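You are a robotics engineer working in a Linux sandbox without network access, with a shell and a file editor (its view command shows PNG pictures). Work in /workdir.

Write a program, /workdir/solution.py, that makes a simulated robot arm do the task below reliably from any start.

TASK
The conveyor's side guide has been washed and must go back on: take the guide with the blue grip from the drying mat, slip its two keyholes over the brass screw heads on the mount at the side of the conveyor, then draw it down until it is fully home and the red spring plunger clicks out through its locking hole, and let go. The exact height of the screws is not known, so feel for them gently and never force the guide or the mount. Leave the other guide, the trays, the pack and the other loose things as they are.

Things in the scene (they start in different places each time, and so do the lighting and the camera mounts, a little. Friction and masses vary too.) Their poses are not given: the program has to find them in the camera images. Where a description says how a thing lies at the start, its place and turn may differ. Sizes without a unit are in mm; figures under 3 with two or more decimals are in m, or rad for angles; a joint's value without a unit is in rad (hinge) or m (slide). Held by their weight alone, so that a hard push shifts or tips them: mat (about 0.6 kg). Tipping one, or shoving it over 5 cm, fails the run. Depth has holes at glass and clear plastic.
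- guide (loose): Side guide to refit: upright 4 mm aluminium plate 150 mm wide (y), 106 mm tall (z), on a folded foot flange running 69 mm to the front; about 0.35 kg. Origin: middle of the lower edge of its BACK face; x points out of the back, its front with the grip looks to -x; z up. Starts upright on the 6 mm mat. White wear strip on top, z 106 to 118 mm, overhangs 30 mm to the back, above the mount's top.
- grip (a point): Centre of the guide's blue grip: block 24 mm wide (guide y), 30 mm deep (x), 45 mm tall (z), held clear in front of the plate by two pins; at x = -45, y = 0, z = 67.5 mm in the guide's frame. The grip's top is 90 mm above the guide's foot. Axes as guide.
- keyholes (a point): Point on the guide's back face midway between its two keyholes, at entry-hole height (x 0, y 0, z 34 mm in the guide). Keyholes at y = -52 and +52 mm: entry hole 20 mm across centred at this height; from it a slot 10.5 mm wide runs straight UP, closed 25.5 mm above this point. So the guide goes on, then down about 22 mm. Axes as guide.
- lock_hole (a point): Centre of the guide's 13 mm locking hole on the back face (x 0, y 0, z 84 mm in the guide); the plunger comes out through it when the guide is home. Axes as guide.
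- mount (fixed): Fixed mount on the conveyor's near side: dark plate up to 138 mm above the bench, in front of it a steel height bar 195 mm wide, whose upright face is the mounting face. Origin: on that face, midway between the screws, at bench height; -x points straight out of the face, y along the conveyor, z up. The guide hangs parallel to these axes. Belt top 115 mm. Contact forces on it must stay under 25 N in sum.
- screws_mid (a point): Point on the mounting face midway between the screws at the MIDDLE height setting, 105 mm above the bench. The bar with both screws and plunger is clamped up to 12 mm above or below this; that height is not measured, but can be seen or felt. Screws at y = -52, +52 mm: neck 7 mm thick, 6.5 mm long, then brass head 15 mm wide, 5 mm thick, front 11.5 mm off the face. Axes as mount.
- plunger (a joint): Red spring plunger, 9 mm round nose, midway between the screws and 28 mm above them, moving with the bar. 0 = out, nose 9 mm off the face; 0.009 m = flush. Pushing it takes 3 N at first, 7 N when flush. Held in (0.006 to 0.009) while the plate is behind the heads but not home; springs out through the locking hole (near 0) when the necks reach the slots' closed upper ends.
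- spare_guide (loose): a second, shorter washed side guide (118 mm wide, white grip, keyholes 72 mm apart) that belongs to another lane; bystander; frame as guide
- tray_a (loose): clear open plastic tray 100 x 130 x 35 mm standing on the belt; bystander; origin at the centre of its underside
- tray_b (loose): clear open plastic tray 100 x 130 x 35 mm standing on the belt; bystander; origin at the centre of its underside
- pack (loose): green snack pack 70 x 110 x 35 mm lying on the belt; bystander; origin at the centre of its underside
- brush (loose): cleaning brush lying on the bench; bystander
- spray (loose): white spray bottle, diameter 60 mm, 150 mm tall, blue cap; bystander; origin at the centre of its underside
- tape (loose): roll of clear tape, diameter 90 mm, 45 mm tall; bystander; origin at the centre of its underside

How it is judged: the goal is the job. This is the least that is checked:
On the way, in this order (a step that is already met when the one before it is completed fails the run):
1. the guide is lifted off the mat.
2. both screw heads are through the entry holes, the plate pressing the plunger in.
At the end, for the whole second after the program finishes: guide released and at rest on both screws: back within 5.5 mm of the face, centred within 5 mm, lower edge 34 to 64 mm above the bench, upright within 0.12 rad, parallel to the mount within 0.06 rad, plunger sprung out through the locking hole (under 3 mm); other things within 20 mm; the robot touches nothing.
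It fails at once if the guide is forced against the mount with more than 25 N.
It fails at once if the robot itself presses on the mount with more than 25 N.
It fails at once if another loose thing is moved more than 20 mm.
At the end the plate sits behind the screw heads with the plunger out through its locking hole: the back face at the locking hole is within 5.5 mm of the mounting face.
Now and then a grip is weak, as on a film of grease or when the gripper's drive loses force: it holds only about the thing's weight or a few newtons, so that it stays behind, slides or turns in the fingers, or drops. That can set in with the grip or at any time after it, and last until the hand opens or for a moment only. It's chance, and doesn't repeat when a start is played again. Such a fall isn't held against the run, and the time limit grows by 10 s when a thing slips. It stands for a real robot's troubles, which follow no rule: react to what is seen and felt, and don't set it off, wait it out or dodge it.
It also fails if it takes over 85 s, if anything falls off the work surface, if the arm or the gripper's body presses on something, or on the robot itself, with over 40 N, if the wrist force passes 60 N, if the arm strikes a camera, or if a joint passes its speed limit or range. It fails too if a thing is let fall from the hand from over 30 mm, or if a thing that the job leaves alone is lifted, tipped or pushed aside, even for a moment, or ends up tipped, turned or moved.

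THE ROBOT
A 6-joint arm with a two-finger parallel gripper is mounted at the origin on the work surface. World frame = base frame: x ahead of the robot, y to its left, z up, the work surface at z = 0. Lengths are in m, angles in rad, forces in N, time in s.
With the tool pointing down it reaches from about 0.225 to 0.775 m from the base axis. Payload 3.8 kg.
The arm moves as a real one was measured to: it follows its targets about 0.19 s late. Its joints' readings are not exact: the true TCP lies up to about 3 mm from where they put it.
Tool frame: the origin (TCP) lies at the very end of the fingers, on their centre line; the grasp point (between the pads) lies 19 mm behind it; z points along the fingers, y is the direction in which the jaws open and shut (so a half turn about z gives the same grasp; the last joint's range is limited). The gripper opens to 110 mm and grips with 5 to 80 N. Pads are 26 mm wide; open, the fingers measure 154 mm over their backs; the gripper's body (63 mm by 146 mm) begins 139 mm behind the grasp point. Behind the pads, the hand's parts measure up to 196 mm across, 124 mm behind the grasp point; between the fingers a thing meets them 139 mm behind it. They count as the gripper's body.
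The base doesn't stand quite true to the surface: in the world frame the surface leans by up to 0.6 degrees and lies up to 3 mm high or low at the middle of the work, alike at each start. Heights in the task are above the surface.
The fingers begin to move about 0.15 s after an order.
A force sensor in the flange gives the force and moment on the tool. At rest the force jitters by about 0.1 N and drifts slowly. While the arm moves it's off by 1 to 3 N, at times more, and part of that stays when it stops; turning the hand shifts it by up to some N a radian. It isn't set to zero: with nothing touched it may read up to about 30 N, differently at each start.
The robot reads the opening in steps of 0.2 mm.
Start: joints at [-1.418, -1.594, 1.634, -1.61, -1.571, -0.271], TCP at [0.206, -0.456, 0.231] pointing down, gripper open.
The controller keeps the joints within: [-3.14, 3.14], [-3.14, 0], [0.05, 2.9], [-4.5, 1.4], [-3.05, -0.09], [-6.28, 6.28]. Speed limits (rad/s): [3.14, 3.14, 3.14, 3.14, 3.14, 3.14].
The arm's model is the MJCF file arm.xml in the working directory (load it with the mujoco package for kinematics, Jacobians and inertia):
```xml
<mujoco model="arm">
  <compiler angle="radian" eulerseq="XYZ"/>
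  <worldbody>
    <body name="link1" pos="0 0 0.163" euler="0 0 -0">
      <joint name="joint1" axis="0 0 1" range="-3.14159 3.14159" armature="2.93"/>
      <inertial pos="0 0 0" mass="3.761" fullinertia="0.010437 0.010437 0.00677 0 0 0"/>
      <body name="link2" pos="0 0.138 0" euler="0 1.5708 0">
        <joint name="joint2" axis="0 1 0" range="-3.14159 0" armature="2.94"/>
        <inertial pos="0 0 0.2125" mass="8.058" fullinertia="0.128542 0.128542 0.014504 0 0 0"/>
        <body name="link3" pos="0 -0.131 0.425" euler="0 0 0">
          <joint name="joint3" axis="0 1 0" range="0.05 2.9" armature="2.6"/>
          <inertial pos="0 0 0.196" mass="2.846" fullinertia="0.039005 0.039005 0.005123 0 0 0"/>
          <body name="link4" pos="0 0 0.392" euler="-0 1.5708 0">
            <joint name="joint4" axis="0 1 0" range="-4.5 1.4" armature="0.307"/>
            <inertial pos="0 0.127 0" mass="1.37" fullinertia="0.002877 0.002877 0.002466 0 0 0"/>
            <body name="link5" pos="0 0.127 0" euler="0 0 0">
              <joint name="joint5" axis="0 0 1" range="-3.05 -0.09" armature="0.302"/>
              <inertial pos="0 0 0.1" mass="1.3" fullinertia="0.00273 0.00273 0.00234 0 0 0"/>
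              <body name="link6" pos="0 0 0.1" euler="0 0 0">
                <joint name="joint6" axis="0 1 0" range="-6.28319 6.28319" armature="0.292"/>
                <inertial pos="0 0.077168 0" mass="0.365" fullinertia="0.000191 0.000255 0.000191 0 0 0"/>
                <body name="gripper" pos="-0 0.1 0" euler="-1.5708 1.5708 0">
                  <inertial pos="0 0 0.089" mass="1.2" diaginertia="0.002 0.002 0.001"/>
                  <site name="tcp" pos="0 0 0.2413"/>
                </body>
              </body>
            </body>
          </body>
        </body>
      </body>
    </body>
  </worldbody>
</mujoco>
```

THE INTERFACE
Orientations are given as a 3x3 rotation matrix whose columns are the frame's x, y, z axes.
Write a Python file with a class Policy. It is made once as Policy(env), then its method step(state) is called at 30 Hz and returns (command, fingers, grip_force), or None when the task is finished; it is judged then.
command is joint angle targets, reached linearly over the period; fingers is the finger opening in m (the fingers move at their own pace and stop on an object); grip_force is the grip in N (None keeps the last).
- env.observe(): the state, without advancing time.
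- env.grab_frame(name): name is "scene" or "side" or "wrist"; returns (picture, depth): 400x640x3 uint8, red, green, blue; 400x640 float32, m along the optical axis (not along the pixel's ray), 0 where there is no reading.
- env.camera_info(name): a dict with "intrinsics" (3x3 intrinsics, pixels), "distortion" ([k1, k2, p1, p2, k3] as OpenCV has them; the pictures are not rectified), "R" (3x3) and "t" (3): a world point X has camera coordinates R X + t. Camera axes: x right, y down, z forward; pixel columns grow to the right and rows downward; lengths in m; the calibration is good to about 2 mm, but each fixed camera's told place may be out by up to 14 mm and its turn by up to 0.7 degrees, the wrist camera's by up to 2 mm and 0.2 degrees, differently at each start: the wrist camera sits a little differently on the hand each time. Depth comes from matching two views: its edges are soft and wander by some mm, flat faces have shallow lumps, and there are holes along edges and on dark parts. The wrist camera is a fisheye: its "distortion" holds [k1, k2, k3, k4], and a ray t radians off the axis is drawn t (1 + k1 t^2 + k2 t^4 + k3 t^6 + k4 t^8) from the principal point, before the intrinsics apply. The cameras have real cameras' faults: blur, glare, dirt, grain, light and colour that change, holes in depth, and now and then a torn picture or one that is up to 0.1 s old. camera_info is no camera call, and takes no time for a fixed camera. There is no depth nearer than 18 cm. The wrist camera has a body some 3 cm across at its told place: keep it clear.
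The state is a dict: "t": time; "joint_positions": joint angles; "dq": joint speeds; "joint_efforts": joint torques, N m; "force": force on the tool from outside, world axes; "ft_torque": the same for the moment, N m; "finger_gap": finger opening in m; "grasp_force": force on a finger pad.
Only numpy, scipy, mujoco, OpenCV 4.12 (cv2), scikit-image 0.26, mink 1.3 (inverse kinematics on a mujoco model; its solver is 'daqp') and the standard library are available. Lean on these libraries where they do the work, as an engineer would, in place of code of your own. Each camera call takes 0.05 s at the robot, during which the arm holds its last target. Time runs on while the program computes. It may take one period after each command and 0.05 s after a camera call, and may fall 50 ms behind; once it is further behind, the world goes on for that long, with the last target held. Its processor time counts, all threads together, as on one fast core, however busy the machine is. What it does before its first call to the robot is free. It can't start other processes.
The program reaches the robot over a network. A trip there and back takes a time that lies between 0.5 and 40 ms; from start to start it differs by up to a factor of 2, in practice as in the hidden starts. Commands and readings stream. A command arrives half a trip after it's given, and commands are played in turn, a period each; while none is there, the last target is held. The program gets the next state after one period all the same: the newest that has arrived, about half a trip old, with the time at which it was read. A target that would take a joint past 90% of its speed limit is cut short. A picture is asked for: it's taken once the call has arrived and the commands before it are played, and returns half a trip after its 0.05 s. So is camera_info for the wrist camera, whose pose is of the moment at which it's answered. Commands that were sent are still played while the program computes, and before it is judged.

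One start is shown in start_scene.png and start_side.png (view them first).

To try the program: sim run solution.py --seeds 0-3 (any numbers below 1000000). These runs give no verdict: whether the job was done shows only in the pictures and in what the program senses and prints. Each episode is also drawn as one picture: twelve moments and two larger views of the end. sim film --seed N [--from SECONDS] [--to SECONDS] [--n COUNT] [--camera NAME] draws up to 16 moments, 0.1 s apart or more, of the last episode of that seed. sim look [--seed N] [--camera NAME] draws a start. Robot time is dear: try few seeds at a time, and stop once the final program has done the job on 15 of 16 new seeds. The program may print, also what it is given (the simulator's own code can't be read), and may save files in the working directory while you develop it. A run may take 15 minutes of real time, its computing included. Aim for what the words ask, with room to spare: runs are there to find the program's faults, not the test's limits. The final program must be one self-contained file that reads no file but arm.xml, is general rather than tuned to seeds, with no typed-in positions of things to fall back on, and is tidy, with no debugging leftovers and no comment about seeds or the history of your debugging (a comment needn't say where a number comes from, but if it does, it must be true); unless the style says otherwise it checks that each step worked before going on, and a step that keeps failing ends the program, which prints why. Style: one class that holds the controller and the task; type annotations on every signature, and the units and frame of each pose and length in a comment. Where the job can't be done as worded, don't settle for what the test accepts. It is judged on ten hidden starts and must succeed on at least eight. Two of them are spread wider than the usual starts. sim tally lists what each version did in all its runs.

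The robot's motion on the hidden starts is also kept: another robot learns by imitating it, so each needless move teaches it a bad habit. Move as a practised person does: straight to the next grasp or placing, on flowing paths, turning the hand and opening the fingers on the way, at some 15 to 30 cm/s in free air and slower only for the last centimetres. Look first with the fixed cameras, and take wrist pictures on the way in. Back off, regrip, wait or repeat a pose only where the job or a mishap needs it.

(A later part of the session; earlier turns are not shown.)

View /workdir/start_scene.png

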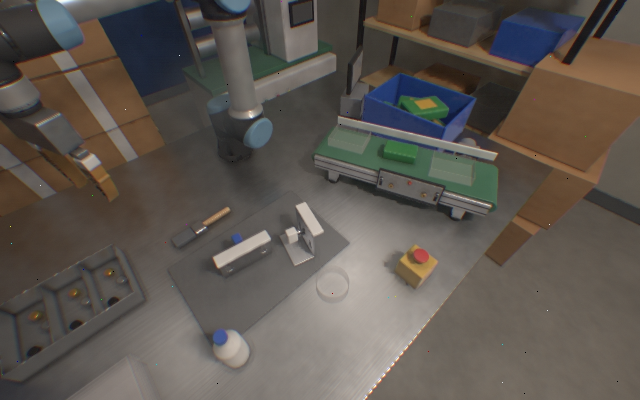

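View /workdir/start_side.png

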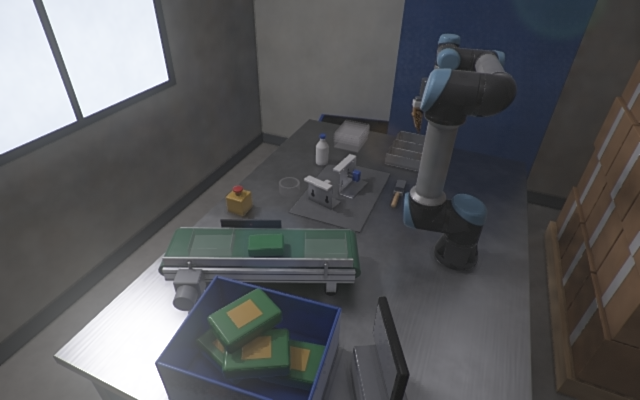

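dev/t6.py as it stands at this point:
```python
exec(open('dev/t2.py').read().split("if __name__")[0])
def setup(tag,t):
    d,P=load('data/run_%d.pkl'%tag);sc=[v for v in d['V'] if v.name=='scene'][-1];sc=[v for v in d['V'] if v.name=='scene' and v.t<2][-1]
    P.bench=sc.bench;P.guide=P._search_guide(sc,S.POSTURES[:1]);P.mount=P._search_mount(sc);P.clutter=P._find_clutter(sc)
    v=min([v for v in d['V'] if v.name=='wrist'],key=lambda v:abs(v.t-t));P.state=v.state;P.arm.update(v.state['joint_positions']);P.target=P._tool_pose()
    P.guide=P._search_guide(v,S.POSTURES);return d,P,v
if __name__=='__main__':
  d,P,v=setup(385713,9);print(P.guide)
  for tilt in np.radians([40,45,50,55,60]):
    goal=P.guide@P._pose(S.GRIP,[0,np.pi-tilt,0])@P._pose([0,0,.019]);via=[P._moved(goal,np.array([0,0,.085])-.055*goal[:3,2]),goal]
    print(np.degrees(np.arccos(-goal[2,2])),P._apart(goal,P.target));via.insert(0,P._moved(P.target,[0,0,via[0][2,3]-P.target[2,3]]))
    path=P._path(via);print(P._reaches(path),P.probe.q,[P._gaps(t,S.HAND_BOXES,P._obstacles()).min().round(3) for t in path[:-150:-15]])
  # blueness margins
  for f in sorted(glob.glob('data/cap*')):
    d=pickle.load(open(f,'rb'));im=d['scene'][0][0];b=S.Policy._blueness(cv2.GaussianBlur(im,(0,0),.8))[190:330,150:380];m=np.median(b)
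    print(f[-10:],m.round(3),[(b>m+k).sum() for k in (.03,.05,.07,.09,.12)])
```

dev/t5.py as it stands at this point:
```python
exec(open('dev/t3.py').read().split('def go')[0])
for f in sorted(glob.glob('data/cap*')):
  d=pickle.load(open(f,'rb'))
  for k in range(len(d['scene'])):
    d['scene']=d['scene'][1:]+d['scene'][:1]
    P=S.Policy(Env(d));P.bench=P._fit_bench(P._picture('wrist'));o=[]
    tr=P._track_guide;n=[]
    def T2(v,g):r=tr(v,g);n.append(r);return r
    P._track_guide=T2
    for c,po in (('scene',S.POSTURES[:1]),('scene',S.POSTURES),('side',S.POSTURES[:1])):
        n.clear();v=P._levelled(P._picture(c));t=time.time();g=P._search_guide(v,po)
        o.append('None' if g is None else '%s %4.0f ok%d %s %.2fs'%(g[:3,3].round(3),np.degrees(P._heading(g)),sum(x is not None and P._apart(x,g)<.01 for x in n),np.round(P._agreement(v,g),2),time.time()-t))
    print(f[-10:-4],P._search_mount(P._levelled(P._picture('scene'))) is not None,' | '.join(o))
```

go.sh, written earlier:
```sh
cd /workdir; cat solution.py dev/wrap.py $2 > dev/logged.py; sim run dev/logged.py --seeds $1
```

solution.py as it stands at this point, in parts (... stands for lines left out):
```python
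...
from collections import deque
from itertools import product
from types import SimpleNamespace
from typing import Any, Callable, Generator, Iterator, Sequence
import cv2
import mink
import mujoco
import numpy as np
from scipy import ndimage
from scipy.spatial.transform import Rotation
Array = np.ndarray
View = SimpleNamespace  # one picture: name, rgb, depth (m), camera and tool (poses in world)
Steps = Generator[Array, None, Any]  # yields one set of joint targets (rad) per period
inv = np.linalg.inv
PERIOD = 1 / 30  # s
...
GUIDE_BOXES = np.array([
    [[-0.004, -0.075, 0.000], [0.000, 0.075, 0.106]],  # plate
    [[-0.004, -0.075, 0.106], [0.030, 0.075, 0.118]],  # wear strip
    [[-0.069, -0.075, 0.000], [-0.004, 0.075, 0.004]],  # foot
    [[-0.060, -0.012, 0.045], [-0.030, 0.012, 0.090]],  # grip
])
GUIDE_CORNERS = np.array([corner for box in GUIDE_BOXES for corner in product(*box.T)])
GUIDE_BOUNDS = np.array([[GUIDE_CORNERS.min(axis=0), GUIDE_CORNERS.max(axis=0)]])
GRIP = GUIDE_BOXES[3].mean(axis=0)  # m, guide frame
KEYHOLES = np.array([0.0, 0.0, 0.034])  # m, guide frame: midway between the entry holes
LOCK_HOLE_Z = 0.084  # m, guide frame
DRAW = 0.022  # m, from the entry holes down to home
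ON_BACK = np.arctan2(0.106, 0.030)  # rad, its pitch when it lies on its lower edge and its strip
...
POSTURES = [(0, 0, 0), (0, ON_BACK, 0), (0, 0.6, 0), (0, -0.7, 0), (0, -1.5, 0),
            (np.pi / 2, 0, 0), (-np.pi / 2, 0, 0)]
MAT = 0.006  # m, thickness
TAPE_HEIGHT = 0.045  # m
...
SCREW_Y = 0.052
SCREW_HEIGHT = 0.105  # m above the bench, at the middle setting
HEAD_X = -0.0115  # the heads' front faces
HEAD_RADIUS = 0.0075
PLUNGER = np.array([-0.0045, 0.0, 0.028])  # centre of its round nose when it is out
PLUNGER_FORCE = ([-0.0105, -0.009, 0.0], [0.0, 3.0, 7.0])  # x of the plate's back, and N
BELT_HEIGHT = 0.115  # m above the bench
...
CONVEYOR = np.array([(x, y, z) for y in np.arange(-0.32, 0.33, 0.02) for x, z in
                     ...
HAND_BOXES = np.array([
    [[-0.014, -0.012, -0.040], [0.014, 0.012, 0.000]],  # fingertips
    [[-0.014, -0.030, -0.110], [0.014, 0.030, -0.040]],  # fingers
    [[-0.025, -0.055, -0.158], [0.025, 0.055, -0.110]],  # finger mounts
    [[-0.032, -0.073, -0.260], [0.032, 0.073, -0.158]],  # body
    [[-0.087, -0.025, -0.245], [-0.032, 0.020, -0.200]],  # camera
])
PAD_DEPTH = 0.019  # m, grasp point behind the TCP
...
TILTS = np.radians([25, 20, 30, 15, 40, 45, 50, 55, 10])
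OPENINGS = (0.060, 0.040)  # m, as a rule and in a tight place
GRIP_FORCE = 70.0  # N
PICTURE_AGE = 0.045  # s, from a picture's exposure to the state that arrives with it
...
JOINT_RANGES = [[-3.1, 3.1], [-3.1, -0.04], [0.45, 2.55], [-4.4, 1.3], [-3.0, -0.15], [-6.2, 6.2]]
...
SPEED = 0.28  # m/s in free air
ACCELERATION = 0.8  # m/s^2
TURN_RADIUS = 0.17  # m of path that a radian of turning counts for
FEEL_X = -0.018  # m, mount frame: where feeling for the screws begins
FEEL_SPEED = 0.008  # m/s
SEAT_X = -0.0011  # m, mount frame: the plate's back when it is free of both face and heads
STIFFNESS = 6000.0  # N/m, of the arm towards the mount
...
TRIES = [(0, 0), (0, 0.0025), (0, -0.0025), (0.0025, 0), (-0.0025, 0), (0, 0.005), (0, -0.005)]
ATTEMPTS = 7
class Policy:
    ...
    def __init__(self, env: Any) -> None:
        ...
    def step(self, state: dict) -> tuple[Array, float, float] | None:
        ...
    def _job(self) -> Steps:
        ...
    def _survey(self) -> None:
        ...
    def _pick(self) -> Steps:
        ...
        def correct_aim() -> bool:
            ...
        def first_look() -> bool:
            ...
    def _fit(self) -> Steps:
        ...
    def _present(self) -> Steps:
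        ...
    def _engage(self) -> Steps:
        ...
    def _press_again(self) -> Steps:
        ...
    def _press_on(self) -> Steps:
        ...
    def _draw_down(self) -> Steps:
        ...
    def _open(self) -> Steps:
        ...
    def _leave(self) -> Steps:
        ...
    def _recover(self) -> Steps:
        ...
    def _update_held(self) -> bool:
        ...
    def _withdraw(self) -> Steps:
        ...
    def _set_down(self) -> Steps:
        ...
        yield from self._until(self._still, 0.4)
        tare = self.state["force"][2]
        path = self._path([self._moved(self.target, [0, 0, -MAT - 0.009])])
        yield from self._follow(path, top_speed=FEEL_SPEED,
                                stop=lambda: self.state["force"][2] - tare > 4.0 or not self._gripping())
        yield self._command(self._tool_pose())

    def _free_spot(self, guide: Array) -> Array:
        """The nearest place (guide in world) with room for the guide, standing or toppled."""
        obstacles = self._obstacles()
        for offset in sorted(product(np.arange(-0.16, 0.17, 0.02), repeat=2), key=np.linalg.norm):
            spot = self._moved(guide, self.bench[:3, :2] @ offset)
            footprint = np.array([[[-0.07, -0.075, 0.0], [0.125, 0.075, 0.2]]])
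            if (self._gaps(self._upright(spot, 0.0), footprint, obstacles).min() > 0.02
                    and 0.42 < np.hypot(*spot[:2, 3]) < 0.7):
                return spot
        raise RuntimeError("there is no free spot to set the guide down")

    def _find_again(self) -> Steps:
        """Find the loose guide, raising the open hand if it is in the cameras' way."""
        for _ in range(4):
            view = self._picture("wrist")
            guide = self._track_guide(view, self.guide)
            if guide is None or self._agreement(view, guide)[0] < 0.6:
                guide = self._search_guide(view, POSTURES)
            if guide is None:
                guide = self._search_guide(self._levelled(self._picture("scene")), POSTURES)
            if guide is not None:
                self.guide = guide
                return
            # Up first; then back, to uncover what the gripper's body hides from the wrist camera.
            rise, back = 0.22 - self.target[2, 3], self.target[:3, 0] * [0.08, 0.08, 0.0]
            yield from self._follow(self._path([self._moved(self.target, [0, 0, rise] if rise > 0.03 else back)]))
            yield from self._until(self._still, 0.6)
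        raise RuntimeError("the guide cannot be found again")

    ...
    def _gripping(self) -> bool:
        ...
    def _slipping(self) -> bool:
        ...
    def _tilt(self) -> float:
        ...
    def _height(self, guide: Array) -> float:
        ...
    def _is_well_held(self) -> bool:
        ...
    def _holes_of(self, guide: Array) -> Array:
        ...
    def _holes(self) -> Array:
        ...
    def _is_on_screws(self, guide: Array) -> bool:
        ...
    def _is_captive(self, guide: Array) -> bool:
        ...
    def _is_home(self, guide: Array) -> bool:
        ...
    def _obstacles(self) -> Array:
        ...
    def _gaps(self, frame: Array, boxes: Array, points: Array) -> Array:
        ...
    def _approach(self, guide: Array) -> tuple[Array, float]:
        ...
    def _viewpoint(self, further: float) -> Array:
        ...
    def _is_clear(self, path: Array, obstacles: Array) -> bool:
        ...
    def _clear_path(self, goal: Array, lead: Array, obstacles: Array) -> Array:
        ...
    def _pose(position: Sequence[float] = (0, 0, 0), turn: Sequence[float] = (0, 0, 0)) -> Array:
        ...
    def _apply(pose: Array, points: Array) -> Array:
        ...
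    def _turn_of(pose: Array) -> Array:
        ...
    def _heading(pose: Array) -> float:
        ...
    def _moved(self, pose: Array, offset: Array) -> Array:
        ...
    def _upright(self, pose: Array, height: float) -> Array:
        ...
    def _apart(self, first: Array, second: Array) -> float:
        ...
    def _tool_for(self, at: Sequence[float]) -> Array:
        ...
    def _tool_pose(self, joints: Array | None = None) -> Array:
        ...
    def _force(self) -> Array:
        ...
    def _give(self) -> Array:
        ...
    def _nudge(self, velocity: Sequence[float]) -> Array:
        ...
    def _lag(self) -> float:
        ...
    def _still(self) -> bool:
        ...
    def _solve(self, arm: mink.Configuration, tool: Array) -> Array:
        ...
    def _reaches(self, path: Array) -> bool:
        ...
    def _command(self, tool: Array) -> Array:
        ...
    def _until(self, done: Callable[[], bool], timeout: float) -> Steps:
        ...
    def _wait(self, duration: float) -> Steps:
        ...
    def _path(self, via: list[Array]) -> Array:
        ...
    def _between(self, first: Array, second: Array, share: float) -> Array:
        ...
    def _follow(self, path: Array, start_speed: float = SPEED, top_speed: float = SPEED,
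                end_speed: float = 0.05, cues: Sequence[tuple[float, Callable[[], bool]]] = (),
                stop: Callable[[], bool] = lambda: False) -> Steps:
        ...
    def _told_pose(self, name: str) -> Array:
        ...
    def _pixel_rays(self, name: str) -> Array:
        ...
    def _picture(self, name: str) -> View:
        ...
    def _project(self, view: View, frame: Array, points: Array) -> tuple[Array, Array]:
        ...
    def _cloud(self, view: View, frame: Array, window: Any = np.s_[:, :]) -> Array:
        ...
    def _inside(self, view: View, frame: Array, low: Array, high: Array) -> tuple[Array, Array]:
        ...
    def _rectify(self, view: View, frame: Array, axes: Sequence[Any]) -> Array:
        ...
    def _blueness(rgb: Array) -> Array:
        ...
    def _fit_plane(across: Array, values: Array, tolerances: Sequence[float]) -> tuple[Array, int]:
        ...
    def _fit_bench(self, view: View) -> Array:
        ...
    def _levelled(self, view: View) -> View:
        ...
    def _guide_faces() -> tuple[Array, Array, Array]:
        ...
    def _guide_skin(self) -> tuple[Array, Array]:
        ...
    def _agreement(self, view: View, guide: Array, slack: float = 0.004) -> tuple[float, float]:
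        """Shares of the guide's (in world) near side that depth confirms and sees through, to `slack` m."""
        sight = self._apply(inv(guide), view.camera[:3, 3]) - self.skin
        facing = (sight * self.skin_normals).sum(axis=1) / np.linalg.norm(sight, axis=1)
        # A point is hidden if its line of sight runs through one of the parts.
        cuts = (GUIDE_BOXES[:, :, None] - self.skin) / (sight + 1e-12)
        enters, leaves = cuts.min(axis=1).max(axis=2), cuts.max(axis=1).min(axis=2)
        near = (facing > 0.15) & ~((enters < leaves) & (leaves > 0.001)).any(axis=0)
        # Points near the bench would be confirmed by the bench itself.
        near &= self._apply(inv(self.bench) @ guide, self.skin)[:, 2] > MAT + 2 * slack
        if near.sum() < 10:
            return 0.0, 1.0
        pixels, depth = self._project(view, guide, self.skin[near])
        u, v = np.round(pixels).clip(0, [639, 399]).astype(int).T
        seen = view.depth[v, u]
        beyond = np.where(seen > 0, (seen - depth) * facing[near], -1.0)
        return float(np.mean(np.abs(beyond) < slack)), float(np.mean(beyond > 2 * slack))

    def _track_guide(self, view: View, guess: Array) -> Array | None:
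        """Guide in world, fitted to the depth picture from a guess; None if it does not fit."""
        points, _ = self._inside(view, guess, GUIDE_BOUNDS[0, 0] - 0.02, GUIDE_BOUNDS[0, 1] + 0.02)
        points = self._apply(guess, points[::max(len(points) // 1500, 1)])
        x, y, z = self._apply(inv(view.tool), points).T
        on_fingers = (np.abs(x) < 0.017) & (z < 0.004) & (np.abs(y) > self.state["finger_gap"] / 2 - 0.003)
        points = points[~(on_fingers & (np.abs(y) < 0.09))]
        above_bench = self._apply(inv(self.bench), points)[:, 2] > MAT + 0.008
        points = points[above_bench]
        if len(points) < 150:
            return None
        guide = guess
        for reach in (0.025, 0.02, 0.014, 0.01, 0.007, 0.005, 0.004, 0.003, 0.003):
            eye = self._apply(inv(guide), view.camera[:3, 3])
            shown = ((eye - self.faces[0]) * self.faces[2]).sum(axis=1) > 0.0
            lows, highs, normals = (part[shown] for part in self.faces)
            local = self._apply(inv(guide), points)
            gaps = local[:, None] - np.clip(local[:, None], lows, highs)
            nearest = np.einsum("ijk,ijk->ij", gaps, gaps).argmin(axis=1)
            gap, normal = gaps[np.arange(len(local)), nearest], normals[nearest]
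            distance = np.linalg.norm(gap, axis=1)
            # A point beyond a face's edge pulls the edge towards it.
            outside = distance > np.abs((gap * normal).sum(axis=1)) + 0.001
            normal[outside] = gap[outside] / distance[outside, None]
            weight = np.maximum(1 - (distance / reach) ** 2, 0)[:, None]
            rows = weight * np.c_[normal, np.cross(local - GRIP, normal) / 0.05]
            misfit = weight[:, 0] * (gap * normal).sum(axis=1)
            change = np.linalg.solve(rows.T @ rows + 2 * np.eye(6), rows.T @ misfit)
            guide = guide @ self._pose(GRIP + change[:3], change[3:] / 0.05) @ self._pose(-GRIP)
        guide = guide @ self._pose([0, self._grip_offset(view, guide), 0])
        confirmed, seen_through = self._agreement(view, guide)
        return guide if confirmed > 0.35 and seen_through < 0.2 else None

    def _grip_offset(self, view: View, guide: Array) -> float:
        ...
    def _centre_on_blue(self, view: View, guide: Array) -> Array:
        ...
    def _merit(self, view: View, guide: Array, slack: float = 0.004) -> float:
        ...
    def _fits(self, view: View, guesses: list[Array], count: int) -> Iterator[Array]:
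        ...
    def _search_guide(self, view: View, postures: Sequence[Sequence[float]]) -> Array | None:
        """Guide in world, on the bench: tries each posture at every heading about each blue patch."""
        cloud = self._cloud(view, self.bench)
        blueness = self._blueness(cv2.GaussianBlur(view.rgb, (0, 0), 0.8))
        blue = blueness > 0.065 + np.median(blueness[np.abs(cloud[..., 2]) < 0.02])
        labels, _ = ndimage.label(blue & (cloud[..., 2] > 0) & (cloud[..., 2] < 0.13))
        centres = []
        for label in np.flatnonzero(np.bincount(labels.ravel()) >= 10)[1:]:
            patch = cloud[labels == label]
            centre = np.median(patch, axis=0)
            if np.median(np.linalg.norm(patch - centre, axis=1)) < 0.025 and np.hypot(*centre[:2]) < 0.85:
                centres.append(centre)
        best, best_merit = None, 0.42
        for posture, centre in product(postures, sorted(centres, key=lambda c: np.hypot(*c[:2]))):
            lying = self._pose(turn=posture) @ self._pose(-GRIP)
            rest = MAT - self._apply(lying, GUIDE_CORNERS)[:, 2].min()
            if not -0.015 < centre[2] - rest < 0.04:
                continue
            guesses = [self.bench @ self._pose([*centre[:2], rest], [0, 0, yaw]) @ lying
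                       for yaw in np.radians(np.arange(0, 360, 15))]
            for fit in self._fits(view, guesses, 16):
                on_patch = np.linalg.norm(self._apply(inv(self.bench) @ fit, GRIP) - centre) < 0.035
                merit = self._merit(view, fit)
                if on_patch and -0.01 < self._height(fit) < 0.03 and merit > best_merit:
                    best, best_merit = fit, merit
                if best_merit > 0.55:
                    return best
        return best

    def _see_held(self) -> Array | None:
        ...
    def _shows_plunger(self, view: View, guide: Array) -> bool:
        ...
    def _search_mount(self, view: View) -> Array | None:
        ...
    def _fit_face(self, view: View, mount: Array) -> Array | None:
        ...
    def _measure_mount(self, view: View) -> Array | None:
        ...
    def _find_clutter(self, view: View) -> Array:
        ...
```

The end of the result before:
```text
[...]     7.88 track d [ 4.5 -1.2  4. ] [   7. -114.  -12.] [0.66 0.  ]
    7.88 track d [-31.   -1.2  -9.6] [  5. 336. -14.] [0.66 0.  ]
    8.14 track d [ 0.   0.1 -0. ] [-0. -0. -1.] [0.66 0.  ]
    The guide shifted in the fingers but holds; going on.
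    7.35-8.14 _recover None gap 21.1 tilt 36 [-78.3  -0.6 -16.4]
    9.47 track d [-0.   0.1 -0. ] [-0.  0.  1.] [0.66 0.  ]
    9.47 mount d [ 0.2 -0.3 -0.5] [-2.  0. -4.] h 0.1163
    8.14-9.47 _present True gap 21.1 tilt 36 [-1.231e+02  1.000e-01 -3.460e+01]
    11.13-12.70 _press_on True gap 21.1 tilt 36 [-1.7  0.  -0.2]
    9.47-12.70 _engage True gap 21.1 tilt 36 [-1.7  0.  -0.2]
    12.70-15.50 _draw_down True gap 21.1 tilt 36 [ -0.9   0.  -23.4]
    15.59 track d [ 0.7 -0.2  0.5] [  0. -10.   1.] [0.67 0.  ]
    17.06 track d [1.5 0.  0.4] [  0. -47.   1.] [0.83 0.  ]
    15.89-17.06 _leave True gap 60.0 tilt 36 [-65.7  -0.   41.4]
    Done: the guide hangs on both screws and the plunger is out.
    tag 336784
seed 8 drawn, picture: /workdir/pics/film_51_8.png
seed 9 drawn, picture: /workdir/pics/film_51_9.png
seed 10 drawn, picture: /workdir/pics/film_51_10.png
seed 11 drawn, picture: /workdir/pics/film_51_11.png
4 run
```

```bash
cd /workdir; python - <<'E'
s=open('solution.py').read()
def rep(a,b):
    global s
    assert s.count(a)==1,a; s=s.replace(a,b)
def between(a,b,new):
    global s
    i=s.index(a);j=s.index(b,i);s=s[:i]+new+s[j:]
between("    def _free_spot","    def _find_again",'''    def _free_spot(self, guide: Array) -> Array:
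        """The guide (in world) moved over the bench to the nearest place with room around it."""
        obstacles = self._obstacles()
        offsets = sorted(product(np.arange(-0.24, 0.25, 0.03), repeat=2), key=np.linalg.norm)
        spots = [self._moved(guide, self.bench[:3, :2] @ offset) for offset in offsets]
        for room in (0.05, 0.03, 0.015):
            for spot in spots:
                if (0.4 < np.hypot(*spot[:2, 3]) < 0.7 and self._holes_of(spot)[0] < -0.06
                        and self._gaps(spot, GUIDE_BOUNDS, obstacles).min() > room):
                    return spot
        raise RuntimeError("there is no free spot to set the guide down")

''')
between("        seen = view.depth[v, u]","    def _track_guide",'''        seen = view.depth[v, u]
        if np.mean(seen > 0) < 0.25:
            return 0.0, 1.0
        beyond = ((seen - depth) * facing[near])[seen > 0]
        return float(np.mean(np.abs(beyond) < slack)), float(np.mean(beyond > 2 * slack))

''')
rep("confirmed > 0.35 and seen_through < 0.2","confirmed > 0.45 and seen_through < 0.25")
rep("self._agreement(view, guide)[0] < 0.6","self._merit(view, guide) < 0.65")
rep("best, best_merit = None, 0.42","best, best_merit = None, 0.45")
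rep("if best_merit > 0.55:","if best_merit > 0.6:")
open('solution.py','w').write(s)
E
cat > dev/t10.py <<'E'
import sys;sys.path.insert(0,'dev')
from t6 import *
for tag,t in [(340118,8.8),(385713,6.25),(379168,13.65),(358666,6.7),(360547,16.05),(365511,6.44)]:
    t0=time.time();d,P,v=setup(tag,t);print(tag,v.t,None if P.guide is None else (P.guide[:3,3],np.degrees(np.arccos(P.guide[2,2])).round(),np.round(P._agreement(v,P.guide),2)),round(time.time()-t0,2))
E
export OMP_NUM_THREADS=1; python dev/t10.py; python dev/t5.py | cut -c1-130 | awk '{print $1,$(NF>12?9:3),$0}' | cut -c14-150; bash dev/go.sh 10-10 dev/inj.py | grep -v ' track '
```

```text
340118 8.8 (array([ 0.6085, -0.0422,  0.004 ]), np.float64(75.0), array([0.91, 0.01])) 2.3
385713 6.25 None 1.57
379168 13.625 (array([0.6282, 0.0198, 0.004 ]), np.float64(78.0), array([0.71, 0.06])) 0.59
358666 6.7333 (array([0.6192, 0.0038, 0.0012]), np.float64(0.0), array([0.95, 0.  ])) 0.36
360547 16.05 (array([ 0.6222,  0.0508, -0.0027]), np.float64(74.0), array([0.94, 0.03])) 0.66
365511 6.4417 (array([ 0.4853, -0.1973,  0.0021]), np.float64(1.0), array([0.96, 0.  ])) 0.56
286532 True [ 0.481 -0.114  0.003]  -17 ok1 [0.74 0.11] 0.07s | [ 0.481 -0.114  0.003]  -17 ok1 [0.74 0.11] 0.06s | None
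86532 True [ 0.48  -0.115  0.003]  -16 ok3 [0.7  0.16] 0.10s | [ 0.48  -0.115  0.003]  -16 ok3 [0.7  0.16] 0.29s | None
286532 True [ 0.48  -0.113  0.002]  -16 ok1 [0.78 0.09] 0.07s | [ 0.48  -0.113  0.002]  -16 ok1 [0.78 0.09] 0.07s | None
286724 True [ 0.534 -0.16   0.005]  -26 ok1 [0.78 0.1 ] 0.08s | [ 0.534 -0.16   0.005]  -26 ok1 [0.78 0.1 ] 0.06s | None
286724 True [ 0.534 -0.16   0.005]  -25 ok1 [0.76 0.12] 0.09s | [ 0.534 -0.16   0.005]  -25 ok1 [0.76 0.12] 0.07s | None
286724 True [ 0.534 -0.16   0.005]  -25 ok1 [0.77 0.11] 0.09s | [ 0.534 -0.16   0.005]  -25 ok1 [0.77 0.11] 0.07s | None
7245 True [ 0.594 -0.262  0.   ]    1 ok1 [0.75 0.14] 0.09s | [ 0.594 -0.262  0.   ]    1 ok1 [0.75 0.14] 0.06s | None
7245 True [ 0.594 -0.261  0.   ]    2 ok1 [0.77 0.11] 0.10s | [ 0.594 -0.261  0.   ]    2 ok1 [0.77 0.11] 0.07s | None
7245 True [ 0.594 -0.262  0.   ]    1 ok1 [0.77 0.1 ] 0.10s | [ 0.594 -0.262  0.   ]    1 ok1 [0.77 0.1 ] 0.07s | None
287394 True [ 0.475 -0.192  0.004]  105 ok1 [0.85 0.07] 0.10s | [ 0.475 -0.192  0.004]  105 ok1 [0.85 0.07] 0.07s | None
287394 True [ 0.474 -0.192  0.004]  104 ok1 [0.84 0.07] 0.17s | [ 0.474 -0.192  0.004]  104 ok1 [0.84 0.07] 0.22s | None
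87394 True [ 0.471 -0.193  0.004]  105 ok1 [0.8  0.11] 0.09s | [ 0.471 -0.193  0.004]  105 ok1 [0.8  0.11] 0.07s | None
0260 True [ 0.557 -0.345 -0.   ]    2 ok1 [0.84 0.09] 0.15s | [ 0.557 -0.345 -0.   ]    2 ok1 [0.84 0.09] 0.13s | [ 0.556 -0.342
0260 True [ 0.557 -0.346  0.   ]    2 ok1 [0.79 0.12] 0.09s | [ 0.557 -0.346  0.   ]    2 ok1 [0.79 0.12] 0.07s | [ 0.556 -0.342
0260 True [ 0.557 -0.345  0.   ]    2 ok1 [0.85 0.08] 0.17s | [ 0.557 -0.345  0.   ]    2 ok1 [0.85 0.08] 0.08s | [ 0.556 -0.342
6784 True [ 0.469 -0.12   0.   ]  -69 ok1 [0.8  0.06] 0.14s | [ 0.469 -0.12   0.   ]  -69 ok1 [0.8  0.06] 0.15s | None
340118 True [ 0.446 -0.141  0.003]  165 ok1 [0.78 0.16] 0.09s | [ 0.446 -0.141  0.003]  165 ok1 [0.78 0.16] 0.07s | None
352468 True [ 0.414 -0.093  0.001] -173 ok5 [0.74 0.15] 0.14s | [ 0.414 -0.093  0.001] -173 ok6 [0.74 0.15] 0.46s | None
355524 True [ 0.53  -0.121  0.004] -133 ok1 [0.92 0.03] 0.13s | [ 0.53  -0.121  0.004] -133 ok1 [0.92 0.03] 0.07s | [ 0.54  -0.117
358961 True [ 0.515 -0.119  0.003]  101 ok1 [0.84 0.05] 0.11s | [ 0.515 -0.119  0.003]  101 ok1 [0.84 0.05] 0.06s | None
361118 True [ 0.558 -0.279  0.002]    7 ok1 [0.84 0.13] 0.12s | [ 0.558 -0.279  0.002]    7 ok1 [0.84 0.13] 0.07s | [ 0.553 -0.276
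366760 True [ 0.547 -0.264  0.003]  106 ok1 [0.88 0.04] 0.25s | [ 0.547 -0.264  0.003]  106 ok1 [0.88 0.04] 0.07s | None
379168 True [ 0.542 -0.301  0.002]  -43 ok1 [0.79 0.1 ] 0.12s | [ 0.542 -0.301  0.002]  -43 ok1 [0.79 0.1 ] 0.09s | None
381568 True [ 0.62  -0.229  0.004]    7 ok1 [0.77 0.08] 0.13s | [ 0.62  -0.229  0.004]    7 ok1 [0.77 0.08] 0.10s | [ 0.612 -0.224
7394 True [ 0.553 -0.223  0.   ]  -91 ok1 [0.9  0.03] 0.11s | [ 0.553 -0.223  0.   ]  -91 ok1 [0.9  0.03] 0.06s | None
390034 True [ 0.443 -0.286  0.002]  135 ok1 [0.82 0.09] 0.07s | [ 0.443 -0.286  0.002]  135 ok1 [0.82 0.09] 0.07s | None
393371 True [ 0.552 -0.156  0.001]   14 ok1 [0.74 0.11] 0.06s | [ 0.552 -0.156  0.001]   14 ok1 [0.74 0.11] 0.06s | None
395108 True [ 0.489 -0.228  0.004] -154 ok1 [0.78 0.1 ] 0.06s | [ 0.489 -0.228  0.004] -154 ok1 [0.78 0.1 ] 0.06s | None
0919 True [ 0.513 -0.173  0.   ] -163 ok1 [0.83 0.07] 0.06s | [ 0.513 -0.173  0.   ] -163 ok1 [0.83 0.07] 0.06s | None
407624 True [ 0.484 -0.34   0.003]  -59 ok1 [0.82 0.08] 0.07s | [ 0.484 -0.34   0.003]  -59 ok1 [0.82 0.08] 0.07s | None
09667 True [ 0.495 -0.297  0.001]   47 ok1 [0.8 0.1] 0.08s | [ 0.495 -0.297  0.001]   47 ok1 [0.8 0.1] 0.06s | [ 0.492 -0.286 -0.
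seed 10: ran (30.71 s, 0.58 s of it while the program computed)
  peaks (forces smoothed over 0.04 s; joint_speed as a share of its limit): {'wrist_N': 10.82, 'joint_speed': 0.46}
  printed:
    inject ('_press_on', 0.5, 'soft')
    0.25-3.60 _pick True gap 21.7 tilt 25 [-382.3  266.5  -65. ]
    7.07 mount d [ 1.4  5.8 -2.5] [-6. -3. 19.] h 0.1037
    3.60-7.07 _present True gap 21.7 tilt 25 [-124.9   -2.7    1.9]
    8.73-9.30 _press_on False gap 23.7 tilt 25 [-11.    0.2  -0.4]
    7.07-9.43 _engage False gap 23.7 tilt 25 [-10.    0.2  -0.4]
    Drawing the guide back from the mount.
    9.62-12.09 _withdraw None gap 23.7 tilt 52 [-142.3    0.2  -16.7]
    The grip is poor; setting the guide down to grip it afresh.
    12.35-16.27 _set_down None gap 23.7 tilt 67 [-317.4  294.4  -83.9]
    16.98-17.07 _find_again None gap 60.0 tilt 67 (array([ 0.46 , -0.285,  0.002]), np.float64(74.0))
    The guide is at rest and found again.
    9.43-17.07 _recover None gap 60.0 tilt 67 [-317.3  294.5  -83.8]
    17.07-18.27 _pick True gap 21.7 tilt 40 [-316.2  294.2  -83.5]
    21.77 mount d [-0.1 -0.1  0. ] [-4.  0. -2.] h 0.1038
    18.27-21.77 _present True gap 21.7 tilt 40 [-171.     0.8    0. ]
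    23.60-25.20 _press_on True gap 21.7 tilt 40 [-1.8  0.1 -0.4]
    21.77-25.20 _engage True gap 21.7 tilt 40 [-1.8  0.1 -0.4]
    25.20-27.83 _draw_down True gap 21.7 tilt 40 [ -0.7   0.2 -23. ]
    28.23-29.39 _leave True gap 60.0 tilt 40 [-65.6  -0.1  41.7]
    Done: the guide hangs on both screws and the plunger is out.
    tag 409667
seed 10 drawn, picture: /workdir/pics/film_52_10.png
1 run
```

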